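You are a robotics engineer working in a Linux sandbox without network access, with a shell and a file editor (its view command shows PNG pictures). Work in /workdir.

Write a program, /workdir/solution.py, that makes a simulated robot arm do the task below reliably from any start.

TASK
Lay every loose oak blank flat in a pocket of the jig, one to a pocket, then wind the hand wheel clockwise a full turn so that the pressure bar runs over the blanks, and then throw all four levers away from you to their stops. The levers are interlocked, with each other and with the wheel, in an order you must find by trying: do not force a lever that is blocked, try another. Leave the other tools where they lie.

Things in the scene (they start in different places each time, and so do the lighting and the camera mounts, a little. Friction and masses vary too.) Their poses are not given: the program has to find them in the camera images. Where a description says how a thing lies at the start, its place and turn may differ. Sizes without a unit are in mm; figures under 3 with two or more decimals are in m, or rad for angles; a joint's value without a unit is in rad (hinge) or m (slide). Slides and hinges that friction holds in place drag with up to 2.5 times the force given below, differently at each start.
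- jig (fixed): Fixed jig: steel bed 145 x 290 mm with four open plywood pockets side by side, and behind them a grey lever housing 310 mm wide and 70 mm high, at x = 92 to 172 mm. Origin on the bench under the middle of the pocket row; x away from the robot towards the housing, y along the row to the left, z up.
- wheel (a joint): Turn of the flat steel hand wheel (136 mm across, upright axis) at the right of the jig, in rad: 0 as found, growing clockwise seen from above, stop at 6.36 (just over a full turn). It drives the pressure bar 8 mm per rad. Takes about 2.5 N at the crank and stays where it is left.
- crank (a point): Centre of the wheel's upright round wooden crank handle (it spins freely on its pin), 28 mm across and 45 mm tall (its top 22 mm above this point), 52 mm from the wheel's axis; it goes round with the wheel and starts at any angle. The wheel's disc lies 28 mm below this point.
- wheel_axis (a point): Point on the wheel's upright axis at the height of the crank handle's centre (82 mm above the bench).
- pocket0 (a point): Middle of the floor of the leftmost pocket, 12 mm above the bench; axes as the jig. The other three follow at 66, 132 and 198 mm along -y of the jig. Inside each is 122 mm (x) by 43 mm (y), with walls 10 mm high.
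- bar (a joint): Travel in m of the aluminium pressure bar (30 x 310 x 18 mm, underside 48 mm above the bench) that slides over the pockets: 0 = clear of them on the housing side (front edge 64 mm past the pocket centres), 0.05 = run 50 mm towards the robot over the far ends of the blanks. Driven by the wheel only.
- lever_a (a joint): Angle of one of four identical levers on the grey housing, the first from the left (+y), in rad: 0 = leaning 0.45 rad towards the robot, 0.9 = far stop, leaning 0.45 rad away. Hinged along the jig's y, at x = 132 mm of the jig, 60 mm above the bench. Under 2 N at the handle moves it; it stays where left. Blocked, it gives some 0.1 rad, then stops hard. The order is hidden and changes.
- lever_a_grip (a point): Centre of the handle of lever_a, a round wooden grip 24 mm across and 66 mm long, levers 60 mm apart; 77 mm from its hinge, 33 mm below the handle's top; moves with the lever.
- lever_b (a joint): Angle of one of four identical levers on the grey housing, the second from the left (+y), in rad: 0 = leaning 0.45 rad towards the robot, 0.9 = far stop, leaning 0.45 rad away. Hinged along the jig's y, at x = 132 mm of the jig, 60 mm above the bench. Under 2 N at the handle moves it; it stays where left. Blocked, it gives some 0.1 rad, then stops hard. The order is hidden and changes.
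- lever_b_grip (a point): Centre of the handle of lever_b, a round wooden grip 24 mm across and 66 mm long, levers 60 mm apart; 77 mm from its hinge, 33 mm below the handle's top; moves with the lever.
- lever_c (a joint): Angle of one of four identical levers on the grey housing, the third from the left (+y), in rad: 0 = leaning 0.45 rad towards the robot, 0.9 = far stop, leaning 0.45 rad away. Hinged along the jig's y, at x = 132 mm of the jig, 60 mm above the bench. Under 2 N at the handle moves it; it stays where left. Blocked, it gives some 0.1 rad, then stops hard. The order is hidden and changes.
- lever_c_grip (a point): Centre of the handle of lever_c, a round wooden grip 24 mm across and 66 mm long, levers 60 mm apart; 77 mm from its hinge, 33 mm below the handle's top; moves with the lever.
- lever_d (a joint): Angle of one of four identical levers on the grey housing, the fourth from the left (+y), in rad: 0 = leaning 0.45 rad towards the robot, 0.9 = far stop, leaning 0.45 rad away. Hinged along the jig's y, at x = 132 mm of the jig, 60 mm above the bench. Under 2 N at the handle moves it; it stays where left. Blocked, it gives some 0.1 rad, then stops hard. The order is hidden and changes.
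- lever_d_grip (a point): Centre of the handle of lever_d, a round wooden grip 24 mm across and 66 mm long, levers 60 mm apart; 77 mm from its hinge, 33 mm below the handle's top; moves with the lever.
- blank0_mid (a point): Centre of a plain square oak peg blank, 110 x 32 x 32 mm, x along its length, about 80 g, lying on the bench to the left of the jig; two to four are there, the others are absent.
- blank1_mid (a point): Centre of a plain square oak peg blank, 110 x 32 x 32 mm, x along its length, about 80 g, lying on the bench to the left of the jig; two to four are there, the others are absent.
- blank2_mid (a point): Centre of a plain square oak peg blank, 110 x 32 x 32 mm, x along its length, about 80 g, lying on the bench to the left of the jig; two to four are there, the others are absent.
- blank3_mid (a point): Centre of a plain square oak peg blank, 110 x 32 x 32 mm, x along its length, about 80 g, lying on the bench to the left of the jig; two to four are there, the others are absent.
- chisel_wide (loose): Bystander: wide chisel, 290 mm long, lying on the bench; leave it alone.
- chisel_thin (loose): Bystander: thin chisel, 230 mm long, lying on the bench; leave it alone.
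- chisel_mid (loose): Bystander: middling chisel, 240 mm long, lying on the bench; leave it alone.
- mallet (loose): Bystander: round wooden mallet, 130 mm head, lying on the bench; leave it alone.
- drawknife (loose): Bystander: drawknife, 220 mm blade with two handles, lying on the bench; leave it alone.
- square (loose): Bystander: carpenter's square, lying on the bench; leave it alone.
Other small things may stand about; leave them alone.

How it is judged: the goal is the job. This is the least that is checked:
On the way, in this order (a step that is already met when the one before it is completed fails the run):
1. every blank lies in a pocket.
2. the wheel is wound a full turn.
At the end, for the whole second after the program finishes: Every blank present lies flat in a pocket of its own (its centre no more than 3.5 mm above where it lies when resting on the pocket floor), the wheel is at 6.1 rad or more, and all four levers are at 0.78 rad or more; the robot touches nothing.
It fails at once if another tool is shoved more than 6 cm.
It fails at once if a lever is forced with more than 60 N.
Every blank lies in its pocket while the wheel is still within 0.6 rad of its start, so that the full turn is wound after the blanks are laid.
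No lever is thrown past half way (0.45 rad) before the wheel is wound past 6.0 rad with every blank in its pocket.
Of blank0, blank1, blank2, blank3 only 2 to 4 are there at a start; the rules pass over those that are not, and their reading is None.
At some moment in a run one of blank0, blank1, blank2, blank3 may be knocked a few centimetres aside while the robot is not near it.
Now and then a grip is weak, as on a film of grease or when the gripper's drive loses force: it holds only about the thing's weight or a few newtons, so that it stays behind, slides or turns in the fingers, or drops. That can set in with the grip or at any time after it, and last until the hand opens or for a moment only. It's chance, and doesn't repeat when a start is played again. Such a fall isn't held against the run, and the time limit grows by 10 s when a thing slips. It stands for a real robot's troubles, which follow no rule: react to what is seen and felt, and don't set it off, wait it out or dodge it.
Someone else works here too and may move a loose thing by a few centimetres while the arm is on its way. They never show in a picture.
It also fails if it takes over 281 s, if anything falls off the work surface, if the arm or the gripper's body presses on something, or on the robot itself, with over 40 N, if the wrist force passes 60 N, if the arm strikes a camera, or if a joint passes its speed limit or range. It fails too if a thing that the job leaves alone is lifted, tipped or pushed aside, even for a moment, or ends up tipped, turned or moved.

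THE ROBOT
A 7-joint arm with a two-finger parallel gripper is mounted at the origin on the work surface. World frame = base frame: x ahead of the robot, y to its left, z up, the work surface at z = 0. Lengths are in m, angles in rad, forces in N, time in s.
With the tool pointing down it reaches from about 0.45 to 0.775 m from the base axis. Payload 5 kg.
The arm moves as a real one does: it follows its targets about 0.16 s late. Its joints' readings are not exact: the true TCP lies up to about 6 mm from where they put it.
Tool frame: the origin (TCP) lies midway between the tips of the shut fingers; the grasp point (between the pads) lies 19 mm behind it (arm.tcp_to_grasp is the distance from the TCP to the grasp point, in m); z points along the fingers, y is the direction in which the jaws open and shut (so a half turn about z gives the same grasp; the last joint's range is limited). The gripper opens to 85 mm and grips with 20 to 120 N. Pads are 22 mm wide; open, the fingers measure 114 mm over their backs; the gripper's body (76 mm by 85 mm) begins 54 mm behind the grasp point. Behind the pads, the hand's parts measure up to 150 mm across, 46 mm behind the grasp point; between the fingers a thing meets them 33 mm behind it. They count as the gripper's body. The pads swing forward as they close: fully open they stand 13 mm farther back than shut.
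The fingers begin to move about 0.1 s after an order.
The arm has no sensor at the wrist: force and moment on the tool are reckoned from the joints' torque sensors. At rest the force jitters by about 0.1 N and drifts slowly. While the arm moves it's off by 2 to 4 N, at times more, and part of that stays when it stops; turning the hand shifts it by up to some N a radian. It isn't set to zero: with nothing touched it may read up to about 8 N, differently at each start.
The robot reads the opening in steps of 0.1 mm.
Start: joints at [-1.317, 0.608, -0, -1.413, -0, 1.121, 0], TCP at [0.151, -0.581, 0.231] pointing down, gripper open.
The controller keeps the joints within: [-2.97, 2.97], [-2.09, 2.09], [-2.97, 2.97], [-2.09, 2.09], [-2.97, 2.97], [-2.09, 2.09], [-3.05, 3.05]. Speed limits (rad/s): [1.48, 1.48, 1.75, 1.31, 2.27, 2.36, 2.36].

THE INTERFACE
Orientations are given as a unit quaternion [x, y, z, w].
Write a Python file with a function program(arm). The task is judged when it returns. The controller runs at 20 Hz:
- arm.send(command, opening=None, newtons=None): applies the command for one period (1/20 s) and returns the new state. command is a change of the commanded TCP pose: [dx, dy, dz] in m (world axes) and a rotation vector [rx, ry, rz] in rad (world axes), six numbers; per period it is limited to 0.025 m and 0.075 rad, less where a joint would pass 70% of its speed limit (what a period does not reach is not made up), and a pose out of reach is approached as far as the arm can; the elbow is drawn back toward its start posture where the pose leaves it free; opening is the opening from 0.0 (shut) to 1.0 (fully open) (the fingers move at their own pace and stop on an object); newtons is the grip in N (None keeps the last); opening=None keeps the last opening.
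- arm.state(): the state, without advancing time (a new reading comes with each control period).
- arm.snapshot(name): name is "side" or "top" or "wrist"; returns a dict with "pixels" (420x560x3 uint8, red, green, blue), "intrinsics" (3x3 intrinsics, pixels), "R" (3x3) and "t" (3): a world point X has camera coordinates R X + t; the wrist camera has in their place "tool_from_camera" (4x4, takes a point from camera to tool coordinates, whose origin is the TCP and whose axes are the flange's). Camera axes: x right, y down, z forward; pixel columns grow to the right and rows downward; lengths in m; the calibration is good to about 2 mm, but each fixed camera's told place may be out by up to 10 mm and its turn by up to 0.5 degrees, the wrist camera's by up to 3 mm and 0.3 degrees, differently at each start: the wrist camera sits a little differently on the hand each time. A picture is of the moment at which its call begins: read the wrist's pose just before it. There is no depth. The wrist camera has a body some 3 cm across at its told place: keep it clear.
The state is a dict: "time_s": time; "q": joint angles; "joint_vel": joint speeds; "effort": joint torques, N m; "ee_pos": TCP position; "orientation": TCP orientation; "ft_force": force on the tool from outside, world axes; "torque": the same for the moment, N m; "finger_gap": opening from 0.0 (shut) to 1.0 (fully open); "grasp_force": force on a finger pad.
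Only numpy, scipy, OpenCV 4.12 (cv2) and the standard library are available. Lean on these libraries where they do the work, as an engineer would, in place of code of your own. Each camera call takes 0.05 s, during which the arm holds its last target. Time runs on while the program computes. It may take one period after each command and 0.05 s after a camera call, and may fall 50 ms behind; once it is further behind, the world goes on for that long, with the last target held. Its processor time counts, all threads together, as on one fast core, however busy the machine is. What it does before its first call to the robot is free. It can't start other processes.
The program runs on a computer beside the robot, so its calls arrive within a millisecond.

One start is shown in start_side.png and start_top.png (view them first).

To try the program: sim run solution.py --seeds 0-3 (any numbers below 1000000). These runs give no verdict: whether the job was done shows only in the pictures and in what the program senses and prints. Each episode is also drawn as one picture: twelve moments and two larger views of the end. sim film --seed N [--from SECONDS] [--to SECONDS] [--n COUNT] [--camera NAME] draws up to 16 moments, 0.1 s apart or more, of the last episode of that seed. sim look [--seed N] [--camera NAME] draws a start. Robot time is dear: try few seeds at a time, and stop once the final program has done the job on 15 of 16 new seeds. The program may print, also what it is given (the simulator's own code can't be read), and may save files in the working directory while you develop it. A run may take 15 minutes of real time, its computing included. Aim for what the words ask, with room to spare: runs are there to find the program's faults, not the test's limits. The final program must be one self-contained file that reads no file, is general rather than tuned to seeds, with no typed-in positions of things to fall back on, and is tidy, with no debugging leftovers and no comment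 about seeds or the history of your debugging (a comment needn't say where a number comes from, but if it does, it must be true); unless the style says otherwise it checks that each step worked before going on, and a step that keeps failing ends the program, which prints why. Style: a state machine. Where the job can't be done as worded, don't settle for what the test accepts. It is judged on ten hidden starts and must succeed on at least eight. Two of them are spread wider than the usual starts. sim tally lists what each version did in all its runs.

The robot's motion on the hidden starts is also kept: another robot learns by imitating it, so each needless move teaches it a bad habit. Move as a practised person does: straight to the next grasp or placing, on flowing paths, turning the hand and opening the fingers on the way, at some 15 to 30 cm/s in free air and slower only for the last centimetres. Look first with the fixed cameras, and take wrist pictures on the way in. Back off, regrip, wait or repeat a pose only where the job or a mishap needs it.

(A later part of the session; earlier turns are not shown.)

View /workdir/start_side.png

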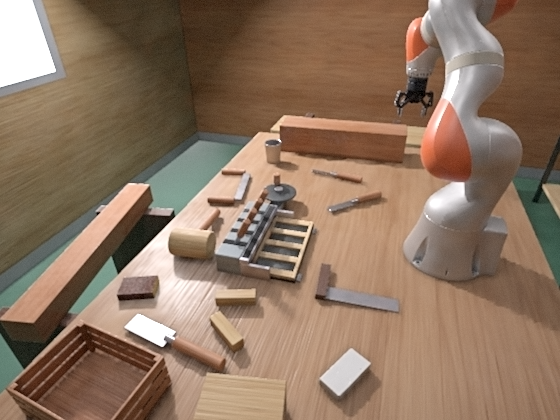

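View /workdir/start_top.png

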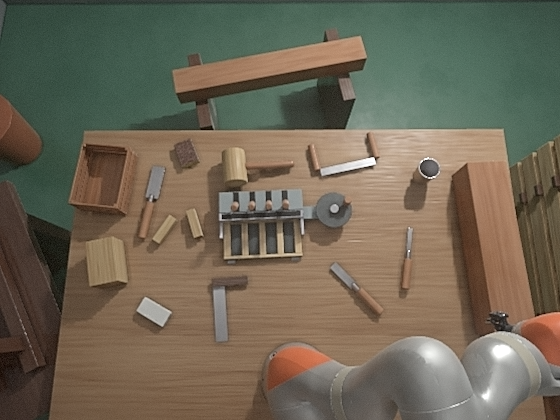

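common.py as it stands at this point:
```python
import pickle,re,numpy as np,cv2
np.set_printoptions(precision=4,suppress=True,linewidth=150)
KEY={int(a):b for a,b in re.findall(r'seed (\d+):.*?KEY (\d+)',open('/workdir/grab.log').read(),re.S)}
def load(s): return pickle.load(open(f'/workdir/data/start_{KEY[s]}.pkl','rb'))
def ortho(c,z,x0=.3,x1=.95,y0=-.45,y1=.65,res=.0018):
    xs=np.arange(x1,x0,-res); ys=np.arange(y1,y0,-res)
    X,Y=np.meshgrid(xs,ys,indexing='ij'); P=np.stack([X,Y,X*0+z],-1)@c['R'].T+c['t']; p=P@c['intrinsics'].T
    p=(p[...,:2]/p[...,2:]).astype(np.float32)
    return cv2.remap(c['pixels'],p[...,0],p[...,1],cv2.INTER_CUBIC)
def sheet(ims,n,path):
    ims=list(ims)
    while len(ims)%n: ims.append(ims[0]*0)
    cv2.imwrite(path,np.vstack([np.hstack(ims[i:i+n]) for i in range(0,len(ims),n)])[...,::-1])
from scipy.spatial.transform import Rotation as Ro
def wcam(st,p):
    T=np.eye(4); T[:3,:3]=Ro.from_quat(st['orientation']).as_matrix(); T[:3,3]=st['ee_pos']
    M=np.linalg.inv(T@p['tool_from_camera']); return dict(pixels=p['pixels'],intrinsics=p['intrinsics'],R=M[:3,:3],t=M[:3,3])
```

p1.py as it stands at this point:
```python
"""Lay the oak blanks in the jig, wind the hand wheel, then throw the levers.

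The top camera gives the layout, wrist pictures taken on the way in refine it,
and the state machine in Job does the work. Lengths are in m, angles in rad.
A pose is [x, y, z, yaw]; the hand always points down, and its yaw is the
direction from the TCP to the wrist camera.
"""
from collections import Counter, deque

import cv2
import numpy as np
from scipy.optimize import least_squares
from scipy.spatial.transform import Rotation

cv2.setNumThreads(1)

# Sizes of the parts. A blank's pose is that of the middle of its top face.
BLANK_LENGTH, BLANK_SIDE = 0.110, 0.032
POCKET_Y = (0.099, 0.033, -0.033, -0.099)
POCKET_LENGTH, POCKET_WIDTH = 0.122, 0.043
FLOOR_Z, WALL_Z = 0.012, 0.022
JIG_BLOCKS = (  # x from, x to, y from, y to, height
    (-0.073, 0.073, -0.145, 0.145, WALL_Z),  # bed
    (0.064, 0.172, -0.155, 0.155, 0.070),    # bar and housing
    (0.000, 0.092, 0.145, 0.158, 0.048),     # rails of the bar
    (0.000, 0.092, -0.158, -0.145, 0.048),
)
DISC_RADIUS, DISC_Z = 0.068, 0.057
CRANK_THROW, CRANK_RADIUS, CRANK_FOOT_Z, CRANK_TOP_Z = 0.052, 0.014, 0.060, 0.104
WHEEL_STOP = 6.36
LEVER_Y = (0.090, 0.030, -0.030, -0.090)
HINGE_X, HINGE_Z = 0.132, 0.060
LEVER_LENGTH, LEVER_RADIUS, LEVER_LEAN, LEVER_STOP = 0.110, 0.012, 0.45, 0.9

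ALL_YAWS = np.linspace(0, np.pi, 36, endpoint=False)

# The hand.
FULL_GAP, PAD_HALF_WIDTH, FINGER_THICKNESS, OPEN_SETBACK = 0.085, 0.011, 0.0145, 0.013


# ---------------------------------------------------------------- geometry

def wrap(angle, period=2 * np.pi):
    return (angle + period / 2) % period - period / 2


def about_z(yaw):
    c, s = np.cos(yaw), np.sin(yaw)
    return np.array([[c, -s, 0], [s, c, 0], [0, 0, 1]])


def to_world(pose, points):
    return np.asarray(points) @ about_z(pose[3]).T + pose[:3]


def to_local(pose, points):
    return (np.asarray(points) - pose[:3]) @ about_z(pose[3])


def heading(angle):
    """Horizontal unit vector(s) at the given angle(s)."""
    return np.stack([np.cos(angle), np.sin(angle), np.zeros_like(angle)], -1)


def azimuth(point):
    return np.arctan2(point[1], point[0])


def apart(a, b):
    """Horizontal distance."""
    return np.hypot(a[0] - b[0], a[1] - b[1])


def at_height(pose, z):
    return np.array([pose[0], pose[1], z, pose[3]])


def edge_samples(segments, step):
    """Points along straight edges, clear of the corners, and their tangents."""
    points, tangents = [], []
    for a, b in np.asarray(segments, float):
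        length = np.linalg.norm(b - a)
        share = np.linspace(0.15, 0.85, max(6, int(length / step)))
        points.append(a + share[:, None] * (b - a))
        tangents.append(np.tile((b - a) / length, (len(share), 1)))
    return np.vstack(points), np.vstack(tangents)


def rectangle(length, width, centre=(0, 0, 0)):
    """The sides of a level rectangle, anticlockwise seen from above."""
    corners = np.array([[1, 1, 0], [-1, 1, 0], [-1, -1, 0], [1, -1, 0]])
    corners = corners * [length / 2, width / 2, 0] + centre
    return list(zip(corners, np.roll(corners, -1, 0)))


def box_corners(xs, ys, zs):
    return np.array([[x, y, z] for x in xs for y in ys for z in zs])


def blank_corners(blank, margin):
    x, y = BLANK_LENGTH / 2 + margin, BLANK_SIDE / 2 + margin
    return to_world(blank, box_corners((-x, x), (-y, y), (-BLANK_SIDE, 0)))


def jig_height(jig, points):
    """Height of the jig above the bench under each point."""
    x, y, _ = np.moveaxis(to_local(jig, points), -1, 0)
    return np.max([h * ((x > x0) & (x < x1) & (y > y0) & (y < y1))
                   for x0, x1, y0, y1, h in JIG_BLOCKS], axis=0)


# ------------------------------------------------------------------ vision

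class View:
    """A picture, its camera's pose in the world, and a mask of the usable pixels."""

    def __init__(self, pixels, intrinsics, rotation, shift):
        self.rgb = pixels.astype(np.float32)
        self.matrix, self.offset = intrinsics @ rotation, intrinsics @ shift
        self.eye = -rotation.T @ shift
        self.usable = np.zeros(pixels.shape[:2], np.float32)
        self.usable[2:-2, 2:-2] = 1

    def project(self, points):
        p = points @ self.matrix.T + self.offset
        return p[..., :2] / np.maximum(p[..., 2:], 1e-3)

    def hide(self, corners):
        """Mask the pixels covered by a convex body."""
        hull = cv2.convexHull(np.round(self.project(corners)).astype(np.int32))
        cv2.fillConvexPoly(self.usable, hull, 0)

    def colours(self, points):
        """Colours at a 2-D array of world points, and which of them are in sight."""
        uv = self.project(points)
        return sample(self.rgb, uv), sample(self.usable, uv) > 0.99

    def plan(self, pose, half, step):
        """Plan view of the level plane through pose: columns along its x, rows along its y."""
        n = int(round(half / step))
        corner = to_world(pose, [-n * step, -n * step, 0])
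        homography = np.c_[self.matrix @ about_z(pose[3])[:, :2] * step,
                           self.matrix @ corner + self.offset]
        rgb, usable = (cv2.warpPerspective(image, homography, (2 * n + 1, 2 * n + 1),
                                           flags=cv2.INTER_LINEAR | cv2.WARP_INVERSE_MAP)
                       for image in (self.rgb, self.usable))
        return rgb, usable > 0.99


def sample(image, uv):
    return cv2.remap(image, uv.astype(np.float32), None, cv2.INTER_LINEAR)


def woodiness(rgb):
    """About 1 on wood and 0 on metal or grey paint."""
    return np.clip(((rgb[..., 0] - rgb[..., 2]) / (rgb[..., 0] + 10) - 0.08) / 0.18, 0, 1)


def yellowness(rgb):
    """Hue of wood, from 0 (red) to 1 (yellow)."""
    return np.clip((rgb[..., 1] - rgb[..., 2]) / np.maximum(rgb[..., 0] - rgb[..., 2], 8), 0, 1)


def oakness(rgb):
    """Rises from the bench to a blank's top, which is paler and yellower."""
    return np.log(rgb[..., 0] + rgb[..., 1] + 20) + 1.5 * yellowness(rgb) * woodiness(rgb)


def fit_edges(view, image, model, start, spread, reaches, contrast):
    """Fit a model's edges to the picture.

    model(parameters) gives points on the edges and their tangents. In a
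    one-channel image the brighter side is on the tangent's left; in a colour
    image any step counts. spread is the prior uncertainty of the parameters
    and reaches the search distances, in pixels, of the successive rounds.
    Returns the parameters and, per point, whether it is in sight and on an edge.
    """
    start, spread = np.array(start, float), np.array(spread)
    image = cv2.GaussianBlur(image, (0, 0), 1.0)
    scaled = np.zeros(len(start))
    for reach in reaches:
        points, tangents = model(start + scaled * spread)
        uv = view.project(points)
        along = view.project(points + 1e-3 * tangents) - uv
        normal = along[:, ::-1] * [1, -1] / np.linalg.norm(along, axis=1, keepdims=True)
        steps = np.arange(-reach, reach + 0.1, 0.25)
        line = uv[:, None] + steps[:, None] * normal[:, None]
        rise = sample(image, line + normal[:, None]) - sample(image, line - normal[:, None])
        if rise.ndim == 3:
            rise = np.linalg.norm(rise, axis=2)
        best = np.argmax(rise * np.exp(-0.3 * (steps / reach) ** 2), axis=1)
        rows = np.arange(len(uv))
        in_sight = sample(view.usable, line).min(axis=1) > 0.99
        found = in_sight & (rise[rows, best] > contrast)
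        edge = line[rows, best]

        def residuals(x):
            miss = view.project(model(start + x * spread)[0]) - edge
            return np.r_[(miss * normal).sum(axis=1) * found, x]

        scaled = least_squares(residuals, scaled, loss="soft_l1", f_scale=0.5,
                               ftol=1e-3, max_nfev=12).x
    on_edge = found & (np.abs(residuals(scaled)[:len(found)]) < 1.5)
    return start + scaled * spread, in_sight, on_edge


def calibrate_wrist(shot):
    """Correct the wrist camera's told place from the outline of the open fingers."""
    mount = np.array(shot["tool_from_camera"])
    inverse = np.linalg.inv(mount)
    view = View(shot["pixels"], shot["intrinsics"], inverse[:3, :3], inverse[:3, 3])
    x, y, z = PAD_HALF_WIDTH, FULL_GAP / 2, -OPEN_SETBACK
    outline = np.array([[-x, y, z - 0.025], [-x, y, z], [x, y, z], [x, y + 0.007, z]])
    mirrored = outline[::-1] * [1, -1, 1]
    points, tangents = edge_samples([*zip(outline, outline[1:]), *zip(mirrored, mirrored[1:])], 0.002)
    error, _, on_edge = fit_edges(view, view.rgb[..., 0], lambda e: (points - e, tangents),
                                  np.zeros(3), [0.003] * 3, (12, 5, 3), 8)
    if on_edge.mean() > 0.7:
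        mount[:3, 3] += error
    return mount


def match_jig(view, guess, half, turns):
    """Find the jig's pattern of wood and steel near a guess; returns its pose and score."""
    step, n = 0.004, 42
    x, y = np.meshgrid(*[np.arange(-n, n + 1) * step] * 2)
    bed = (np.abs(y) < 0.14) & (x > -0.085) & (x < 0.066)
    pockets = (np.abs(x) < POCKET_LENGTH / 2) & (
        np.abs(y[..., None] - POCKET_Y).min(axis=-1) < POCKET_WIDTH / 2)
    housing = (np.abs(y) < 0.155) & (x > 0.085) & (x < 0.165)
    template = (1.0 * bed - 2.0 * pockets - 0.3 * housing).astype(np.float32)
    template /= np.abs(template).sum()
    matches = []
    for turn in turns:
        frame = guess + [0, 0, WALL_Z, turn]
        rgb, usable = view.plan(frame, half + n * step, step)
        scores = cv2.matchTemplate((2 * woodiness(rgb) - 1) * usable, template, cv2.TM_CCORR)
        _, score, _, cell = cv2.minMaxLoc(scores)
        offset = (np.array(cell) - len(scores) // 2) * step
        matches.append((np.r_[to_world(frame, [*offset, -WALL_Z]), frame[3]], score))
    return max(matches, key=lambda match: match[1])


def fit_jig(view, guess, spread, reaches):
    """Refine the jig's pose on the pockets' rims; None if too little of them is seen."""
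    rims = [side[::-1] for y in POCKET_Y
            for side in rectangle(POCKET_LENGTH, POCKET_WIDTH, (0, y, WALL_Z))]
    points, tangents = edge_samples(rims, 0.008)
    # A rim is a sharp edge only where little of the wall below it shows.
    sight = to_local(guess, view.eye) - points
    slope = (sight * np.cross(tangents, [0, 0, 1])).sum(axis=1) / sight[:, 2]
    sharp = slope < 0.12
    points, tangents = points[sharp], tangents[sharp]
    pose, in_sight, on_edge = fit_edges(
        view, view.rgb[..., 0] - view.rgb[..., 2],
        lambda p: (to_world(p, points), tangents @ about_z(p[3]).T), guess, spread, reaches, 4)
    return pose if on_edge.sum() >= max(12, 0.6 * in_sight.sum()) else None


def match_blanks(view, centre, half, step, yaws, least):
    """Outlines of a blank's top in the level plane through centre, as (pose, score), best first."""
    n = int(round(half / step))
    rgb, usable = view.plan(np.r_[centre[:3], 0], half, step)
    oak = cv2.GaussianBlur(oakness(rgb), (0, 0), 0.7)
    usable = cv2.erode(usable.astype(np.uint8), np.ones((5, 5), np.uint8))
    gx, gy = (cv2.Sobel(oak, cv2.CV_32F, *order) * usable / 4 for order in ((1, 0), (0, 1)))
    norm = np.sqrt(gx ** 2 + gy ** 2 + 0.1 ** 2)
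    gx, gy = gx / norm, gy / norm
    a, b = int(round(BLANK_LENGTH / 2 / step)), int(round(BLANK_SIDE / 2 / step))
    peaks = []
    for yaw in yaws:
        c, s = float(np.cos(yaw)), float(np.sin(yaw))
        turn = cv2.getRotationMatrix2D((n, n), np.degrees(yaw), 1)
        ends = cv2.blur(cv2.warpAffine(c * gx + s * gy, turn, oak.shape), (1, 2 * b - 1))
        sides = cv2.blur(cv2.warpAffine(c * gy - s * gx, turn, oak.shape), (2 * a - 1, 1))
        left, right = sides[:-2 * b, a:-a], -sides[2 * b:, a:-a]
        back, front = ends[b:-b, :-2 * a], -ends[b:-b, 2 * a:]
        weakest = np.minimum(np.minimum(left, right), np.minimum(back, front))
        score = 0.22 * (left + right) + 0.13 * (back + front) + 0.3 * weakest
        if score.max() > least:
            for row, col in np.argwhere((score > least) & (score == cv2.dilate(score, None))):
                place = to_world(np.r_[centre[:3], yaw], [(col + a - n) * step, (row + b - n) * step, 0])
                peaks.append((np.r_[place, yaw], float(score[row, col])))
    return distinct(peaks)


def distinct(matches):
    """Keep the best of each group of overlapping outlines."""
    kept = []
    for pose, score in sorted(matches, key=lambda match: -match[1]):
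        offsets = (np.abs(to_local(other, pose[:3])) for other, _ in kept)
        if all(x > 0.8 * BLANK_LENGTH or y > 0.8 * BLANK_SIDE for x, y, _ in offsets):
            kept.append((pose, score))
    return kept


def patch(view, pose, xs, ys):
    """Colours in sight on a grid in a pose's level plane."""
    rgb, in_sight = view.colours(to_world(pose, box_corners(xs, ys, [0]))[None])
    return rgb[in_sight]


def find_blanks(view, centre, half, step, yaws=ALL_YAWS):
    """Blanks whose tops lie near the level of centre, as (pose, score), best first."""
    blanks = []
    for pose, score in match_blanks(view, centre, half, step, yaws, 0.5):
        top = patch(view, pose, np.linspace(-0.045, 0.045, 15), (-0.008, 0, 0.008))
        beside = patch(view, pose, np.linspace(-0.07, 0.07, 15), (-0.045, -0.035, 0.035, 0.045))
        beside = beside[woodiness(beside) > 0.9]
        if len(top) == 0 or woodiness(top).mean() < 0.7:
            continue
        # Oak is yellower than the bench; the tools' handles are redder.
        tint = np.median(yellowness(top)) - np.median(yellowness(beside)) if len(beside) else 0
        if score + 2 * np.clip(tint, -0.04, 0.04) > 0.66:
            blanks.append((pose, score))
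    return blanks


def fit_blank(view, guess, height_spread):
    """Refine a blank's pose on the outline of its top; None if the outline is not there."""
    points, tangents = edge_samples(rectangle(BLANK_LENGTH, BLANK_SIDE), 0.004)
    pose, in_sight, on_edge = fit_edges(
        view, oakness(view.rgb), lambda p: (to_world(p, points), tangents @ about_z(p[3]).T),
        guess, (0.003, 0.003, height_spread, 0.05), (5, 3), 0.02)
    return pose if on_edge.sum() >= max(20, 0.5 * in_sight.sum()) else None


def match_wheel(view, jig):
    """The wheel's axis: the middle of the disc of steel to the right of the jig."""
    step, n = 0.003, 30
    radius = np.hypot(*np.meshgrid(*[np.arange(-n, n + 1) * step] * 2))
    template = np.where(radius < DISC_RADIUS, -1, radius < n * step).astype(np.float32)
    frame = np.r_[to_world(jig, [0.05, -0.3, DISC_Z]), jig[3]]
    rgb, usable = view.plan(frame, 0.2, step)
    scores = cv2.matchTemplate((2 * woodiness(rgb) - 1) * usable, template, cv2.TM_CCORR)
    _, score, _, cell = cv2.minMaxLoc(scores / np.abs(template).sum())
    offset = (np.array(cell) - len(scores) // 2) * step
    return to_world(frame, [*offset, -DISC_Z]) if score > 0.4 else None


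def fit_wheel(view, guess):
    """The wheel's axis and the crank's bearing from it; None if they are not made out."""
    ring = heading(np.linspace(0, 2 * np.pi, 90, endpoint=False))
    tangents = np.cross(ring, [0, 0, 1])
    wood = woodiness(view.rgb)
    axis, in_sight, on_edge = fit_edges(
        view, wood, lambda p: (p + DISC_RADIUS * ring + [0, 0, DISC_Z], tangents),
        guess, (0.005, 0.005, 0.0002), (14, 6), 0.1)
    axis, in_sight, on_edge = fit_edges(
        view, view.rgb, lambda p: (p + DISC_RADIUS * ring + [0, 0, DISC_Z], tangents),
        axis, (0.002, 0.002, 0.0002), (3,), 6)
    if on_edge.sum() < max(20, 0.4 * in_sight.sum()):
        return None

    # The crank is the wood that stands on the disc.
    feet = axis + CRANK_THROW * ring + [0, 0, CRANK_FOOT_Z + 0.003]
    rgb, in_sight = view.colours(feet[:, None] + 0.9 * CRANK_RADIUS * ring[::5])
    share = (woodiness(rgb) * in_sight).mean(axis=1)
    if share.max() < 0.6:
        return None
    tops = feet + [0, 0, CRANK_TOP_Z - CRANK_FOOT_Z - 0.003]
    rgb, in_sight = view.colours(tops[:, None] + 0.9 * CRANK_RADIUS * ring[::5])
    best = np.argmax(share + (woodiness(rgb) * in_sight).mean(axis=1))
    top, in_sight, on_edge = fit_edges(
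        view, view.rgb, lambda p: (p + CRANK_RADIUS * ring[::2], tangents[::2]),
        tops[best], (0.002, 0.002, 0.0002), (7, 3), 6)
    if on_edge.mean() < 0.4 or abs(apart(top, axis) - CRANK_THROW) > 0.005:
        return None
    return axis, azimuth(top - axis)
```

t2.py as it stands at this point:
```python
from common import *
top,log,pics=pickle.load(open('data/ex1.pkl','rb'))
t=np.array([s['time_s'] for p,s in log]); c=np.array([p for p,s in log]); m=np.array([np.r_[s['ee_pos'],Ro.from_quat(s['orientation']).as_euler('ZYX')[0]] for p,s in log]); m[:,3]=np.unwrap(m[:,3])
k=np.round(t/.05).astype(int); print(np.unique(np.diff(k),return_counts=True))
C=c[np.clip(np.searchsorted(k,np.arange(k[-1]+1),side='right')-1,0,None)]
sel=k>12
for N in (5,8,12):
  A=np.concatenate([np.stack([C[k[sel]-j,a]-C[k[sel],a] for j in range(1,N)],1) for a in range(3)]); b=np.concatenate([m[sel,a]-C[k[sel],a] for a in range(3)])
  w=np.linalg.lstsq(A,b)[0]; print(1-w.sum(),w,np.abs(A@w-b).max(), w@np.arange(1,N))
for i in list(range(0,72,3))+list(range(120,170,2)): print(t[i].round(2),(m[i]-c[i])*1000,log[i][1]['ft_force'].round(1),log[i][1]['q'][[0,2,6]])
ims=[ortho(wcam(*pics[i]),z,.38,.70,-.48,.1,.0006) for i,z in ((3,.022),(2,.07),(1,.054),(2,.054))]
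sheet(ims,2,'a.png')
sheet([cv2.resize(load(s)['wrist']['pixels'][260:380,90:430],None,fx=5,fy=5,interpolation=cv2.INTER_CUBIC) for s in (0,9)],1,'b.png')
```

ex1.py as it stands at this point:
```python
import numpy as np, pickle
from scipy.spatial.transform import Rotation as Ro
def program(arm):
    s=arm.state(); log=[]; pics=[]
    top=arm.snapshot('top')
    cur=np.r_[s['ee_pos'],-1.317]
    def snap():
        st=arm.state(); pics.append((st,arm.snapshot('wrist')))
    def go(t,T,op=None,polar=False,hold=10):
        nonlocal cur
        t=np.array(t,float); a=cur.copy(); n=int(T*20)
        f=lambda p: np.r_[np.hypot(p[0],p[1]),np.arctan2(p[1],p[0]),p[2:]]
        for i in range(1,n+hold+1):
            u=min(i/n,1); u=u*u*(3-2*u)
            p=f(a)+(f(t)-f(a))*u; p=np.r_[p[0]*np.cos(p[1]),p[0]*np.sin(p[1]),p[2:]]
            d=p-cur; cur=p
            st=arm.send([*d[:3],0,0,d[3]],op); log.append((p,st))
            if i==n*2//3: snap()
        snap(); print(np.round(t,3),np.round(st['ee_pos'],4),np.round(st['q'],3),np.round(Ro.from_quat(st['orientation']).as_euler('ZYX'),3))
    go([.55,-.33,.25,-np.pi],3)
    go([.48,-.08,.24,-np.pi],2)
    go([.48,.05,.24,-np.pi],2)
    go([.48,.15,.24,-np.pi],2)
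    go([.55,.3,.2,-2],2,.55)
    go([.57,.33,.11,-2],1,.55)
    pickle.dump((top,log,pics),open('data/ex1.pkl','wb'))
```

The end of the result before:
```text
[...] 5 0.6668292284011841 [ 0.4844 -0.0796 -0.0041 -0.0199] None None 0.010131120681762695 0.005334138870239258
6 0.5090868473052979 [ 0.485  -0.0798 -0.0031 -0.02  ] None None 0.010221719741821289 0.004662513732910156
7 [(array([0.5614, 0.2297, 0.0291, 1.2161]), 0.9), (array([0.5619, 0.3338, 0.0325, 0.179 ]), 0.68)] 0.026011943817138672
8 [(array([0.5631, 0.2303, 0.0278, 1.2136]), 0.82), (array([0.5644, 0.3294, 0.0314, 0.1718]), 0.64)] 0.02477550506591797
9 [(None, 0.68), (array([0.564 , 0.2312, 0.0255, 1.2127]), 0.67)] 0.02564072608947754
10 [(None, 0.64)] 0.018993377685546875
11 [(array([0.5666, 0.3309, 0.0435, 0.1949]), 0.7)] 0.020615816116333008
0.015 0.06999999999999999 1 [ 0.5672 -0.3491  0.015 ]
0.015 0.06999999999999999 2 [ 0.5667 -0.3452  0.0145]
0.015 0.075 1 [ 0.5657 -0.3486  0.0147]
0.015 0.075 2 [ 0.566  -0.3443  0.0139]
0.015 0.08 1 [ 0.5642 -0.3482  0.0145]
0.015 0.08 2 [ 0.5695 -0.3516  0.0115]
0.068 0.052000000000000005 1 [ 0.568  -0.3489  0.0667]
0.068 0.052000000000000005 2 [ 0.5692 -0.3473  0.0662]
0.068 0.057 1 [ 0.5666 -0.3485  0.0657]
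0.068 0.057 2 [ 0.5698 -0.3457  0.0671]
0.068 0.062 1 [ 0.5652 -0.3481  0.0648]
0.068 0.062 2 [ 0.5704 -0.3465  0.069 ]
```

```bash
cd /workdir; python3 - <<'E'
s=open('p1.py').read()
a=s.index("        def residuals(x):"); b=s.index("    return start + scaled * spread, in_sight")
s=s[:a]+'''        def miss(x):
            return ((view.project(model(start + x * spread)[0]) - edge) * normal).sum(axis=1)

        scaled = least_squares(lambda x: np.r_[0.5 * np.arcsinh(2 * miss(x)) * found, x],
                               scaled, ftol=1e-3, max_nfev=12).x
    on_edge = found & (np.abs(miss(scaled)) < 1.5)
'''+s[b:]
open('p1.py','w').write(s)
E
cat > t5.py <<'E'
from common import *
from p1 import *
V=lambda c:View(c['pixels'],c['intrinsics'],c['R'],c['t'])
P=[];ims=[]
def mk(p):
    x0,x1,y,z=.011+p[3],.011+p[4],.0425,-.013
    o=[([-x1,y,z-.025],[-x1,y,z-.005]),([-.008,y,z],[.008,y,z]),([x0,y+.001,z],[x0,y+.007,z])]
    o=np.array(o); o=np.r_[o,o[:,::-1]*[1,-1,1]]
    a,t=edge_samples(o,.0021); return a-p[:3],t
for s in range(48):
    sh=load(s)['wrist']; I=np.linalg.inv(sh['tool_from_camera']); v=View(sh['pixels'],sh['intrinsics'],I[:3,:3],I[:3,3])
    p,_,on=fit_edges(v,v.rgb[...,0],mk,np.zeros(5),[.003]*3+[0,.003],(12,5,3),8); P.append(np.r_[p*1000,on.mean()])
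    if s in(0,2,8,17):
        im=cv2.resize(sh['pixels'],None,fx=4,fy=4)
        for u,o in zip(v.project(mk(p)[0]),on): cv2.circle(im,tuple(np.int32(u*4+2)),2,(0,255,0) if o else (255,0,0),-1)
        ims.append(im[1080:1500,360:1720])
print(np.mean(P,0),np.std(P,0),np.min(P,0),np.max(P,0)); sheet(ims,1,'a.png')
top,log,pics=pickle.load(open('data/ex1.pkl','rb'))
# lens distortion from bench texture
sift=cv2.SIFT_create(contrastThreshold=.005,edgeThreshold=20); K=pics[0][1]['intrinsics']
for i,j in((2,3),(3,4),(4,5),(5,6),(6,7),(9,10),(10,11),(8,9)):
    a,b=V(wcam(*pics[i])),V(wcam(*pics[j])); g=[cv2.cvtColor(pics[k][1]['pixels'],7) for k in(i,j)]
    Hh=lambda v:np.c_[v.matrix[:,:2],v.offset]
    H=Hh(b)@np.linalg.inv(Hh(a)); w=cv2.warpPerspective(g[1],H,(560,420),flags=cv2.WARP_INVERSE_MAP|2)
    hp=lambda x:np.uint8(np.clip(128+4*(cv2.GaussianBlur(np.float32(x),(0,0),.7)-cv2.GaussianBlur(np.float32(x),(0,0),3)),0,255))
    u=np.float32([[x,y] for x in range(20,545,12) for y in range(20,255,12)])
    u2,ok,er=cv2.calcOpticalFlowPyrLK(hp(g[0]),hp(w),u,None,winSize=(31,31),maxLevel=1)
    q=cv2.perspectiveTransform(u2[None],H)[0]; X=cv2.perspectiveTransform(u[None],np.linalg.inv(Hh(a)))[0]
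    m=(ok[:,0]>0)&(np.linalg.norm(u2-u,axis=1)<6)&(q>18).all(1)&(q<[542,255]).all(1)&(er[:,0]<np.percentile(er[ok>0],40))&((X[:,0]<.37)|(X[:,1]>.15))
    r=[]
    for k in(-.12,-.09,-.06,-.03,0,.03,.06):
        A,B=[cv2.undistortPoints(x[m][:,None],K,np.array([k,0,0,0]),P=K)[:,0] for x in(u,q)]
        f=lambda h:(cv2.perspectiveTransform(np.float64(A)[None],np.r_[h,1].reshape(3,3))[0]-B).ravel()
        r.append(least_squares(f,(H/H[2,2]).ravel()[:8],loss='cauchy',f_scale=.2,x_scale='jac').cost)
    print(i,j,m.sum(),np.array(r))
E
python3 t5.py
```

View /workdir/a.png

```text
[ 2.023   0.3663  2.2469  0.     -2.2328  0.9901] [1.334  1.1085 1.2883 0.     0.1708 0.0232] [-0.6893 -1.8088 -0.1667  0.     -2.6209  0.8864] [ 4.2633  2.7946  4.4369  0.     -1.8688  1.    ]
Traceback (most recent call last):
  File "/workdir/t5.py", line 32, in <module>
    A,B=[cv2.undistortPoints(x[m][:,None],K,np.array([k,0,0,0]),P=K)[:,0] for x in(u,q)]
         ~~~~~~~~~~~~~~~~~~~^^^^^^^^^^^^^^^^^^^^^^^^^^^^^^^^^^^^^^^^
cv2.error: OpenCV(4.12.0) /io/opencv/modules/calib3d/src/undistort.dispatch.cpp:347: error: (-215:Assertion failed) CV_IS_MAT(_src) && CV_IS_MAT(_dst) && (_src->rows == 1 || _src->cols == 1) && (_dst->rows == 1 || _dst->cols == 1) && _src->cols + _src->rows - 1 == _dst->rows + _dst->cols - 1 && (CV_MAT_TYPE(_src->type) == CV_32FC2 || CV_MAT_TYPE(_src->type) == CV_64FC2) && (CV_MAT_TYPE(_dst->type) == CV_32FC2 || CV_MAT_TYPE(_dst->type) == CV_64FC2) in function 'cvUndistortPointsInternal'
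```

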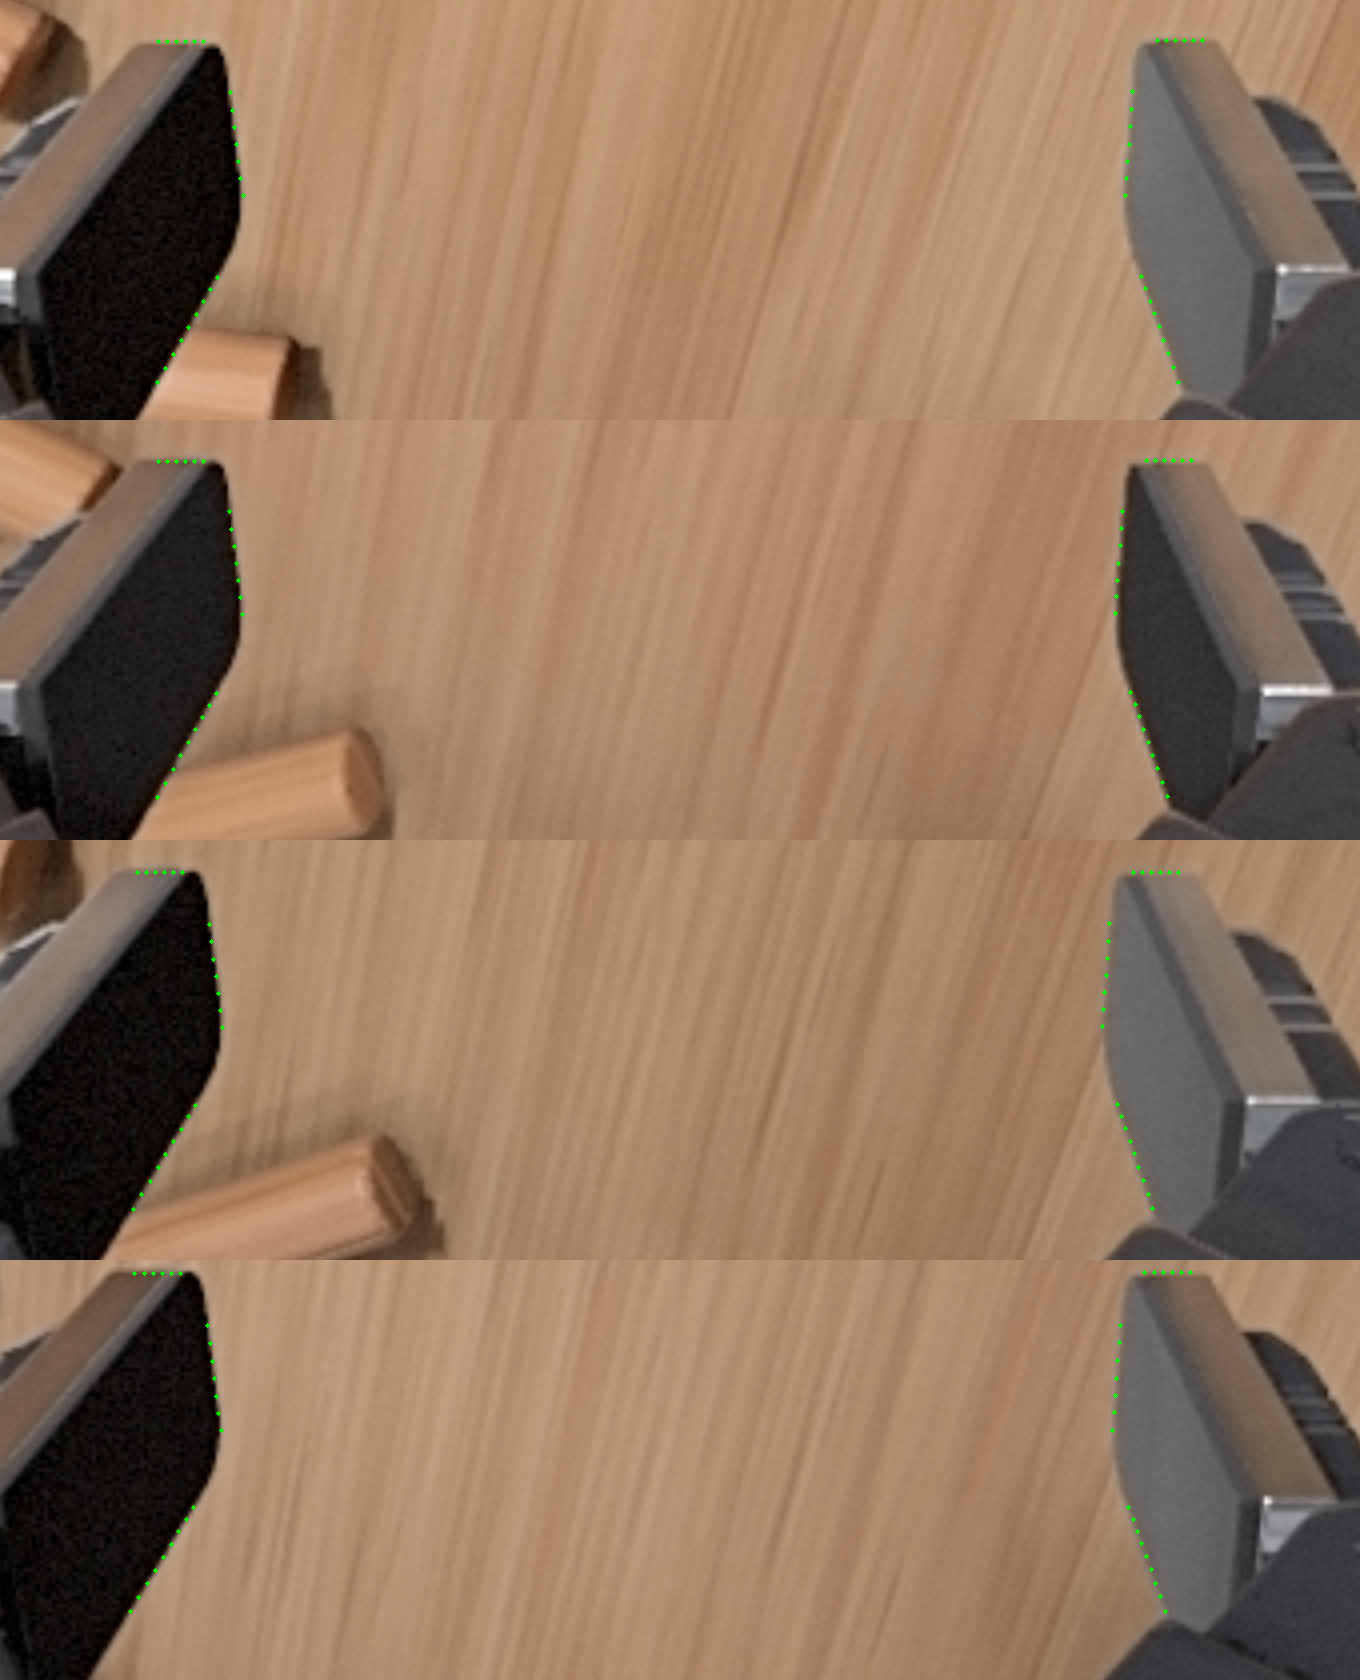

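```bash
cd /workdir; python3 - <<'E'
s=open('p1.py').read()
a=s.index("    x, y, z = PAD_HALF_WIDTH, FULL"); b=s.index("    error, _, on_edge")
s=s[:a]+'''    x, y, z = 0.0099, FULL_GAP / 2, -0.0152  # corner of a pad's visible outline
    outline = np.array([[[-x, y, z - 0.025], [-x, y, z - 0.005]],
                        [[-0.8 * x, y, z], [0.8 * x, y, z]],
                        [[x, y + 0.001, z], [x, y + 0.007, z]]])
    points, tangents = edge_samples([*outline, *outline[:, ::-1] * [1, -1, 1]], 0.002)
'''+s[b:]
open('p1.py','w').write(s)
s=open('ex1.py').read()
a=s.index("    go([.55,-.33")
s=s[:a]+'''    go([.52,-.2,.24,-1.3],2)
    go([.50,-.06,.21,0],1.6)
    go([.50,-.06,.21,-1.5],1.7)
    go([.48,-.1,.21,-3.0],1.7)
    go([.48,-.08,.07,-3.1],1.2)
    go([.48,-.17,.07,-3.1],1)
    pickle.dump((top,log,pics),open('data/ex2.pkl','wb'))
'''
open('ex2.py','w').write(s)
E
sim run ex2.py --seeds 0
cat > t6.py <<'E'
from common import *
from p1 import *
import p1
V=lambda c:View(c['pixels'],c['intrinsics'],c['R'],c['t'])
top,log,pics=pickle.load(open('data/ex2.pkl','rb')); pics+=pickle.load(open('data/ex1.pkl','rb'))[2][1:7]
M=calibrate_wrist(load(0)['wrist']); print((M-load(0)['wrist']['tool_from_camera'])[:3,3])
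for k in(0,-.06,-.03,.03):
  R=[]
  for i,(st,p) in enumerate(pics[1:]):
    p=dict(p,tool_from_camera=M,pixels=cv2.undistort(p['pixels'],p['intrinsics'],np.array([k,0,0,0.]))); v=V(wcam(st,p)); v.usable[270:,:160]=0;v.usable[270:,360:]=0;v.usable[390:]=0
    j=fit_jig(v,np.array([.484,-.079,-.002,-.016]),[.005,.005,.005,.03],(7,3)); R.append(j*1000 if j is not None else np.full(4,np.nan))
  print(k,np.nanstd(R,0)); print(np.array(R).T.round(1))
E
python3 t6.py
```

```text
seed 0: ran (14.15 s)
  peaks (forces smoothed over 0.04 s; joint_speed as a share of its limit): {'wrist_N': 3.29, 'joint_speed': 0.5}
  printed:
    [ 0.52 -0.2   0.24 -1.3 ] [ 0.52 -0.2   0.24] [-0.425  0.508  0.081 -1.552 -0.044  1.083  0.966] [-1.3    0.     3.142]
    [ 0.5  -0.06  0.21  0.  ] [ 0.5  -0.06  0.21] [-0.315  0.446  0.252 -1.752 -0.132  0.96  -0.011] [-0.     0.    -3.142]
    [ 0.5  -0.06  0.21 -1.5 ] [ 0.5  -0.06  0.21] [-0.049  0.437 -0.091 -1.752  0.047  0.955  1.342] [-1.5    0.    -3.142]
    [ 0.48 -0.1   0.21 -3.  ] [ 0.48 -0.1   0.21] [ 0.003  0.421 -0.263 -1.792  0.131  0.946  2.685] [-3.    -0.     3.142]
    [ 0.48 -0.08  0.07 -3.1 ] [ 0.48 -0.08  0.07] [-0.051  0.654 -0.145 -1.872  0.151  0.627  2.811] [-3.1   -0.     3.142]
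    [ 0.48 -0.17  0.07 -3.1 ] [ 0.48 -0.17  0.07] [-0.268  0.684 -0.095 -1.802  0.098  0.66   2.681] [-3.1    0.    -3.142]
seed 0 drawn, picture: /workdir/pics/film_50_0.png
1 run
[ 0.0023 -0.0008  0.0008]
0 [1.6022 1.1786 0.8371 0.8963]
[[483.8 489.9 481.9 484.1 484.  484.7 484.2 483.6 483.5 483.2 483.1 484.  483.9 484.1 484.4 484.9 485.6]
 [-76.7 -76.2 -76.4 -77.3 -78.  -78.6 -78.7 -78.7 -78.9 -78.5 -78.4 -77.2 -78.  -78.3 -79.5 -80.1 -80.5]
 [ -1.3  -1.9  -2.3  -1.7  -1.6  -1.7  -2.1  -2.5  -2.3  -2.3  -2.   -4.6  -3.2  -2.2  -2.5  -1.5  -0.6]
 [-12.3 -14.9 -15.5 -13.2 -13.7 -14.3 -15.2 -14.3 -14.6 -14.5 -14.7 -12.2 -13.  -14.  -14.1 -14.3 -13.8]]
-0.06 [1.7563 0.8819 2.8245 5.7823]
[[483.9 490.2 482.5 484.5 484.  484.3 483.6 483.1 482.9 482.7 482.2 484.  482.3 483.4 483.4 483.1 483. ]
 [-77.3 -76.4 -76.4 -77.7 -78.6 -78.9 -78.7 -78.8 -79.  -78.4 -78.6 -79.2 -77.9 -78.4 -79.1 -79.3 -78.8]
 [  1.2  -0.8  -1.2  -0.1   0.3  -0.5  -1.1  -1.   -0.5   0.1   1.    6.2   0.2  -0.8   2.2   5.7   8.6]
 [-15.8 -16.3 -14.7 -11.2 -12.9 -16.  -14.  -14.5 -15.8 -13.2  -9.8 -27.   -5.9 -13.7 -21.1 -25.2 -27.9]]
-0.03 [1.6262 0.9776 1.6594 2.8616]
[[483.9 490.  482.2 484.3 484.  484.5 483.8 483.3 483.2 483.  482.7 484.  483.1 483.9 484.  484.  484.3]
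 [-76.8 -76.3 -76.3 -77.4 -78.3 -78.8 -78.7 -78.8 -78.9 -78.4 -78.5 -78.7 -78.  -78.4 -79.3 -79.7 -79.6]
 [ -0.4  -1.2  -1.8  -0.9  -0.5  -1.2  -1.9  -1.6  -1.3  -0.9  -0.5   2.1  -1.6  -1.5   0.1   2.3   4.3]
 [-13.7 -15.1 -16.2 -12.1 -14.3 -14.9 -13.6 -15.  -15.3 -13.5 -12.9 -19.4 -10.  -13.9 -18.  -20.  -21.3]]
0.03 [1.6235 1.5579 2.358  2.5856]
[[483.7 489.6 481.8 483.9 484.  484.9 484.4 483.9 483.8 483.7 483.5 484.  484.6 484.3 485.  485.7 486.9]
 [-76.2 -76.2 -76.3 -77.1 -77.6 -78.5 -78.7 -78.7 -78.8 -78.6 -78.3 -75.5 -78.  -78.3 -79.6 -80.4 -81.8]
 [ -2.8  -2.2  -2.8  -2.3  -2.7  -2.3  -2.7  -3.   -3.1  -3.5  -3.5 -12.   -5.5  -2.6  -4.8  -5.2  -6.7]
 [-11.5 -14.8 -16.9 -14.2 -15.3 -13.5 -14.2 -15.7 -14.2 -16.4 -16.8  -7.6 -16.5 -12.9 -10.3 -10.1 -12.1]]
```

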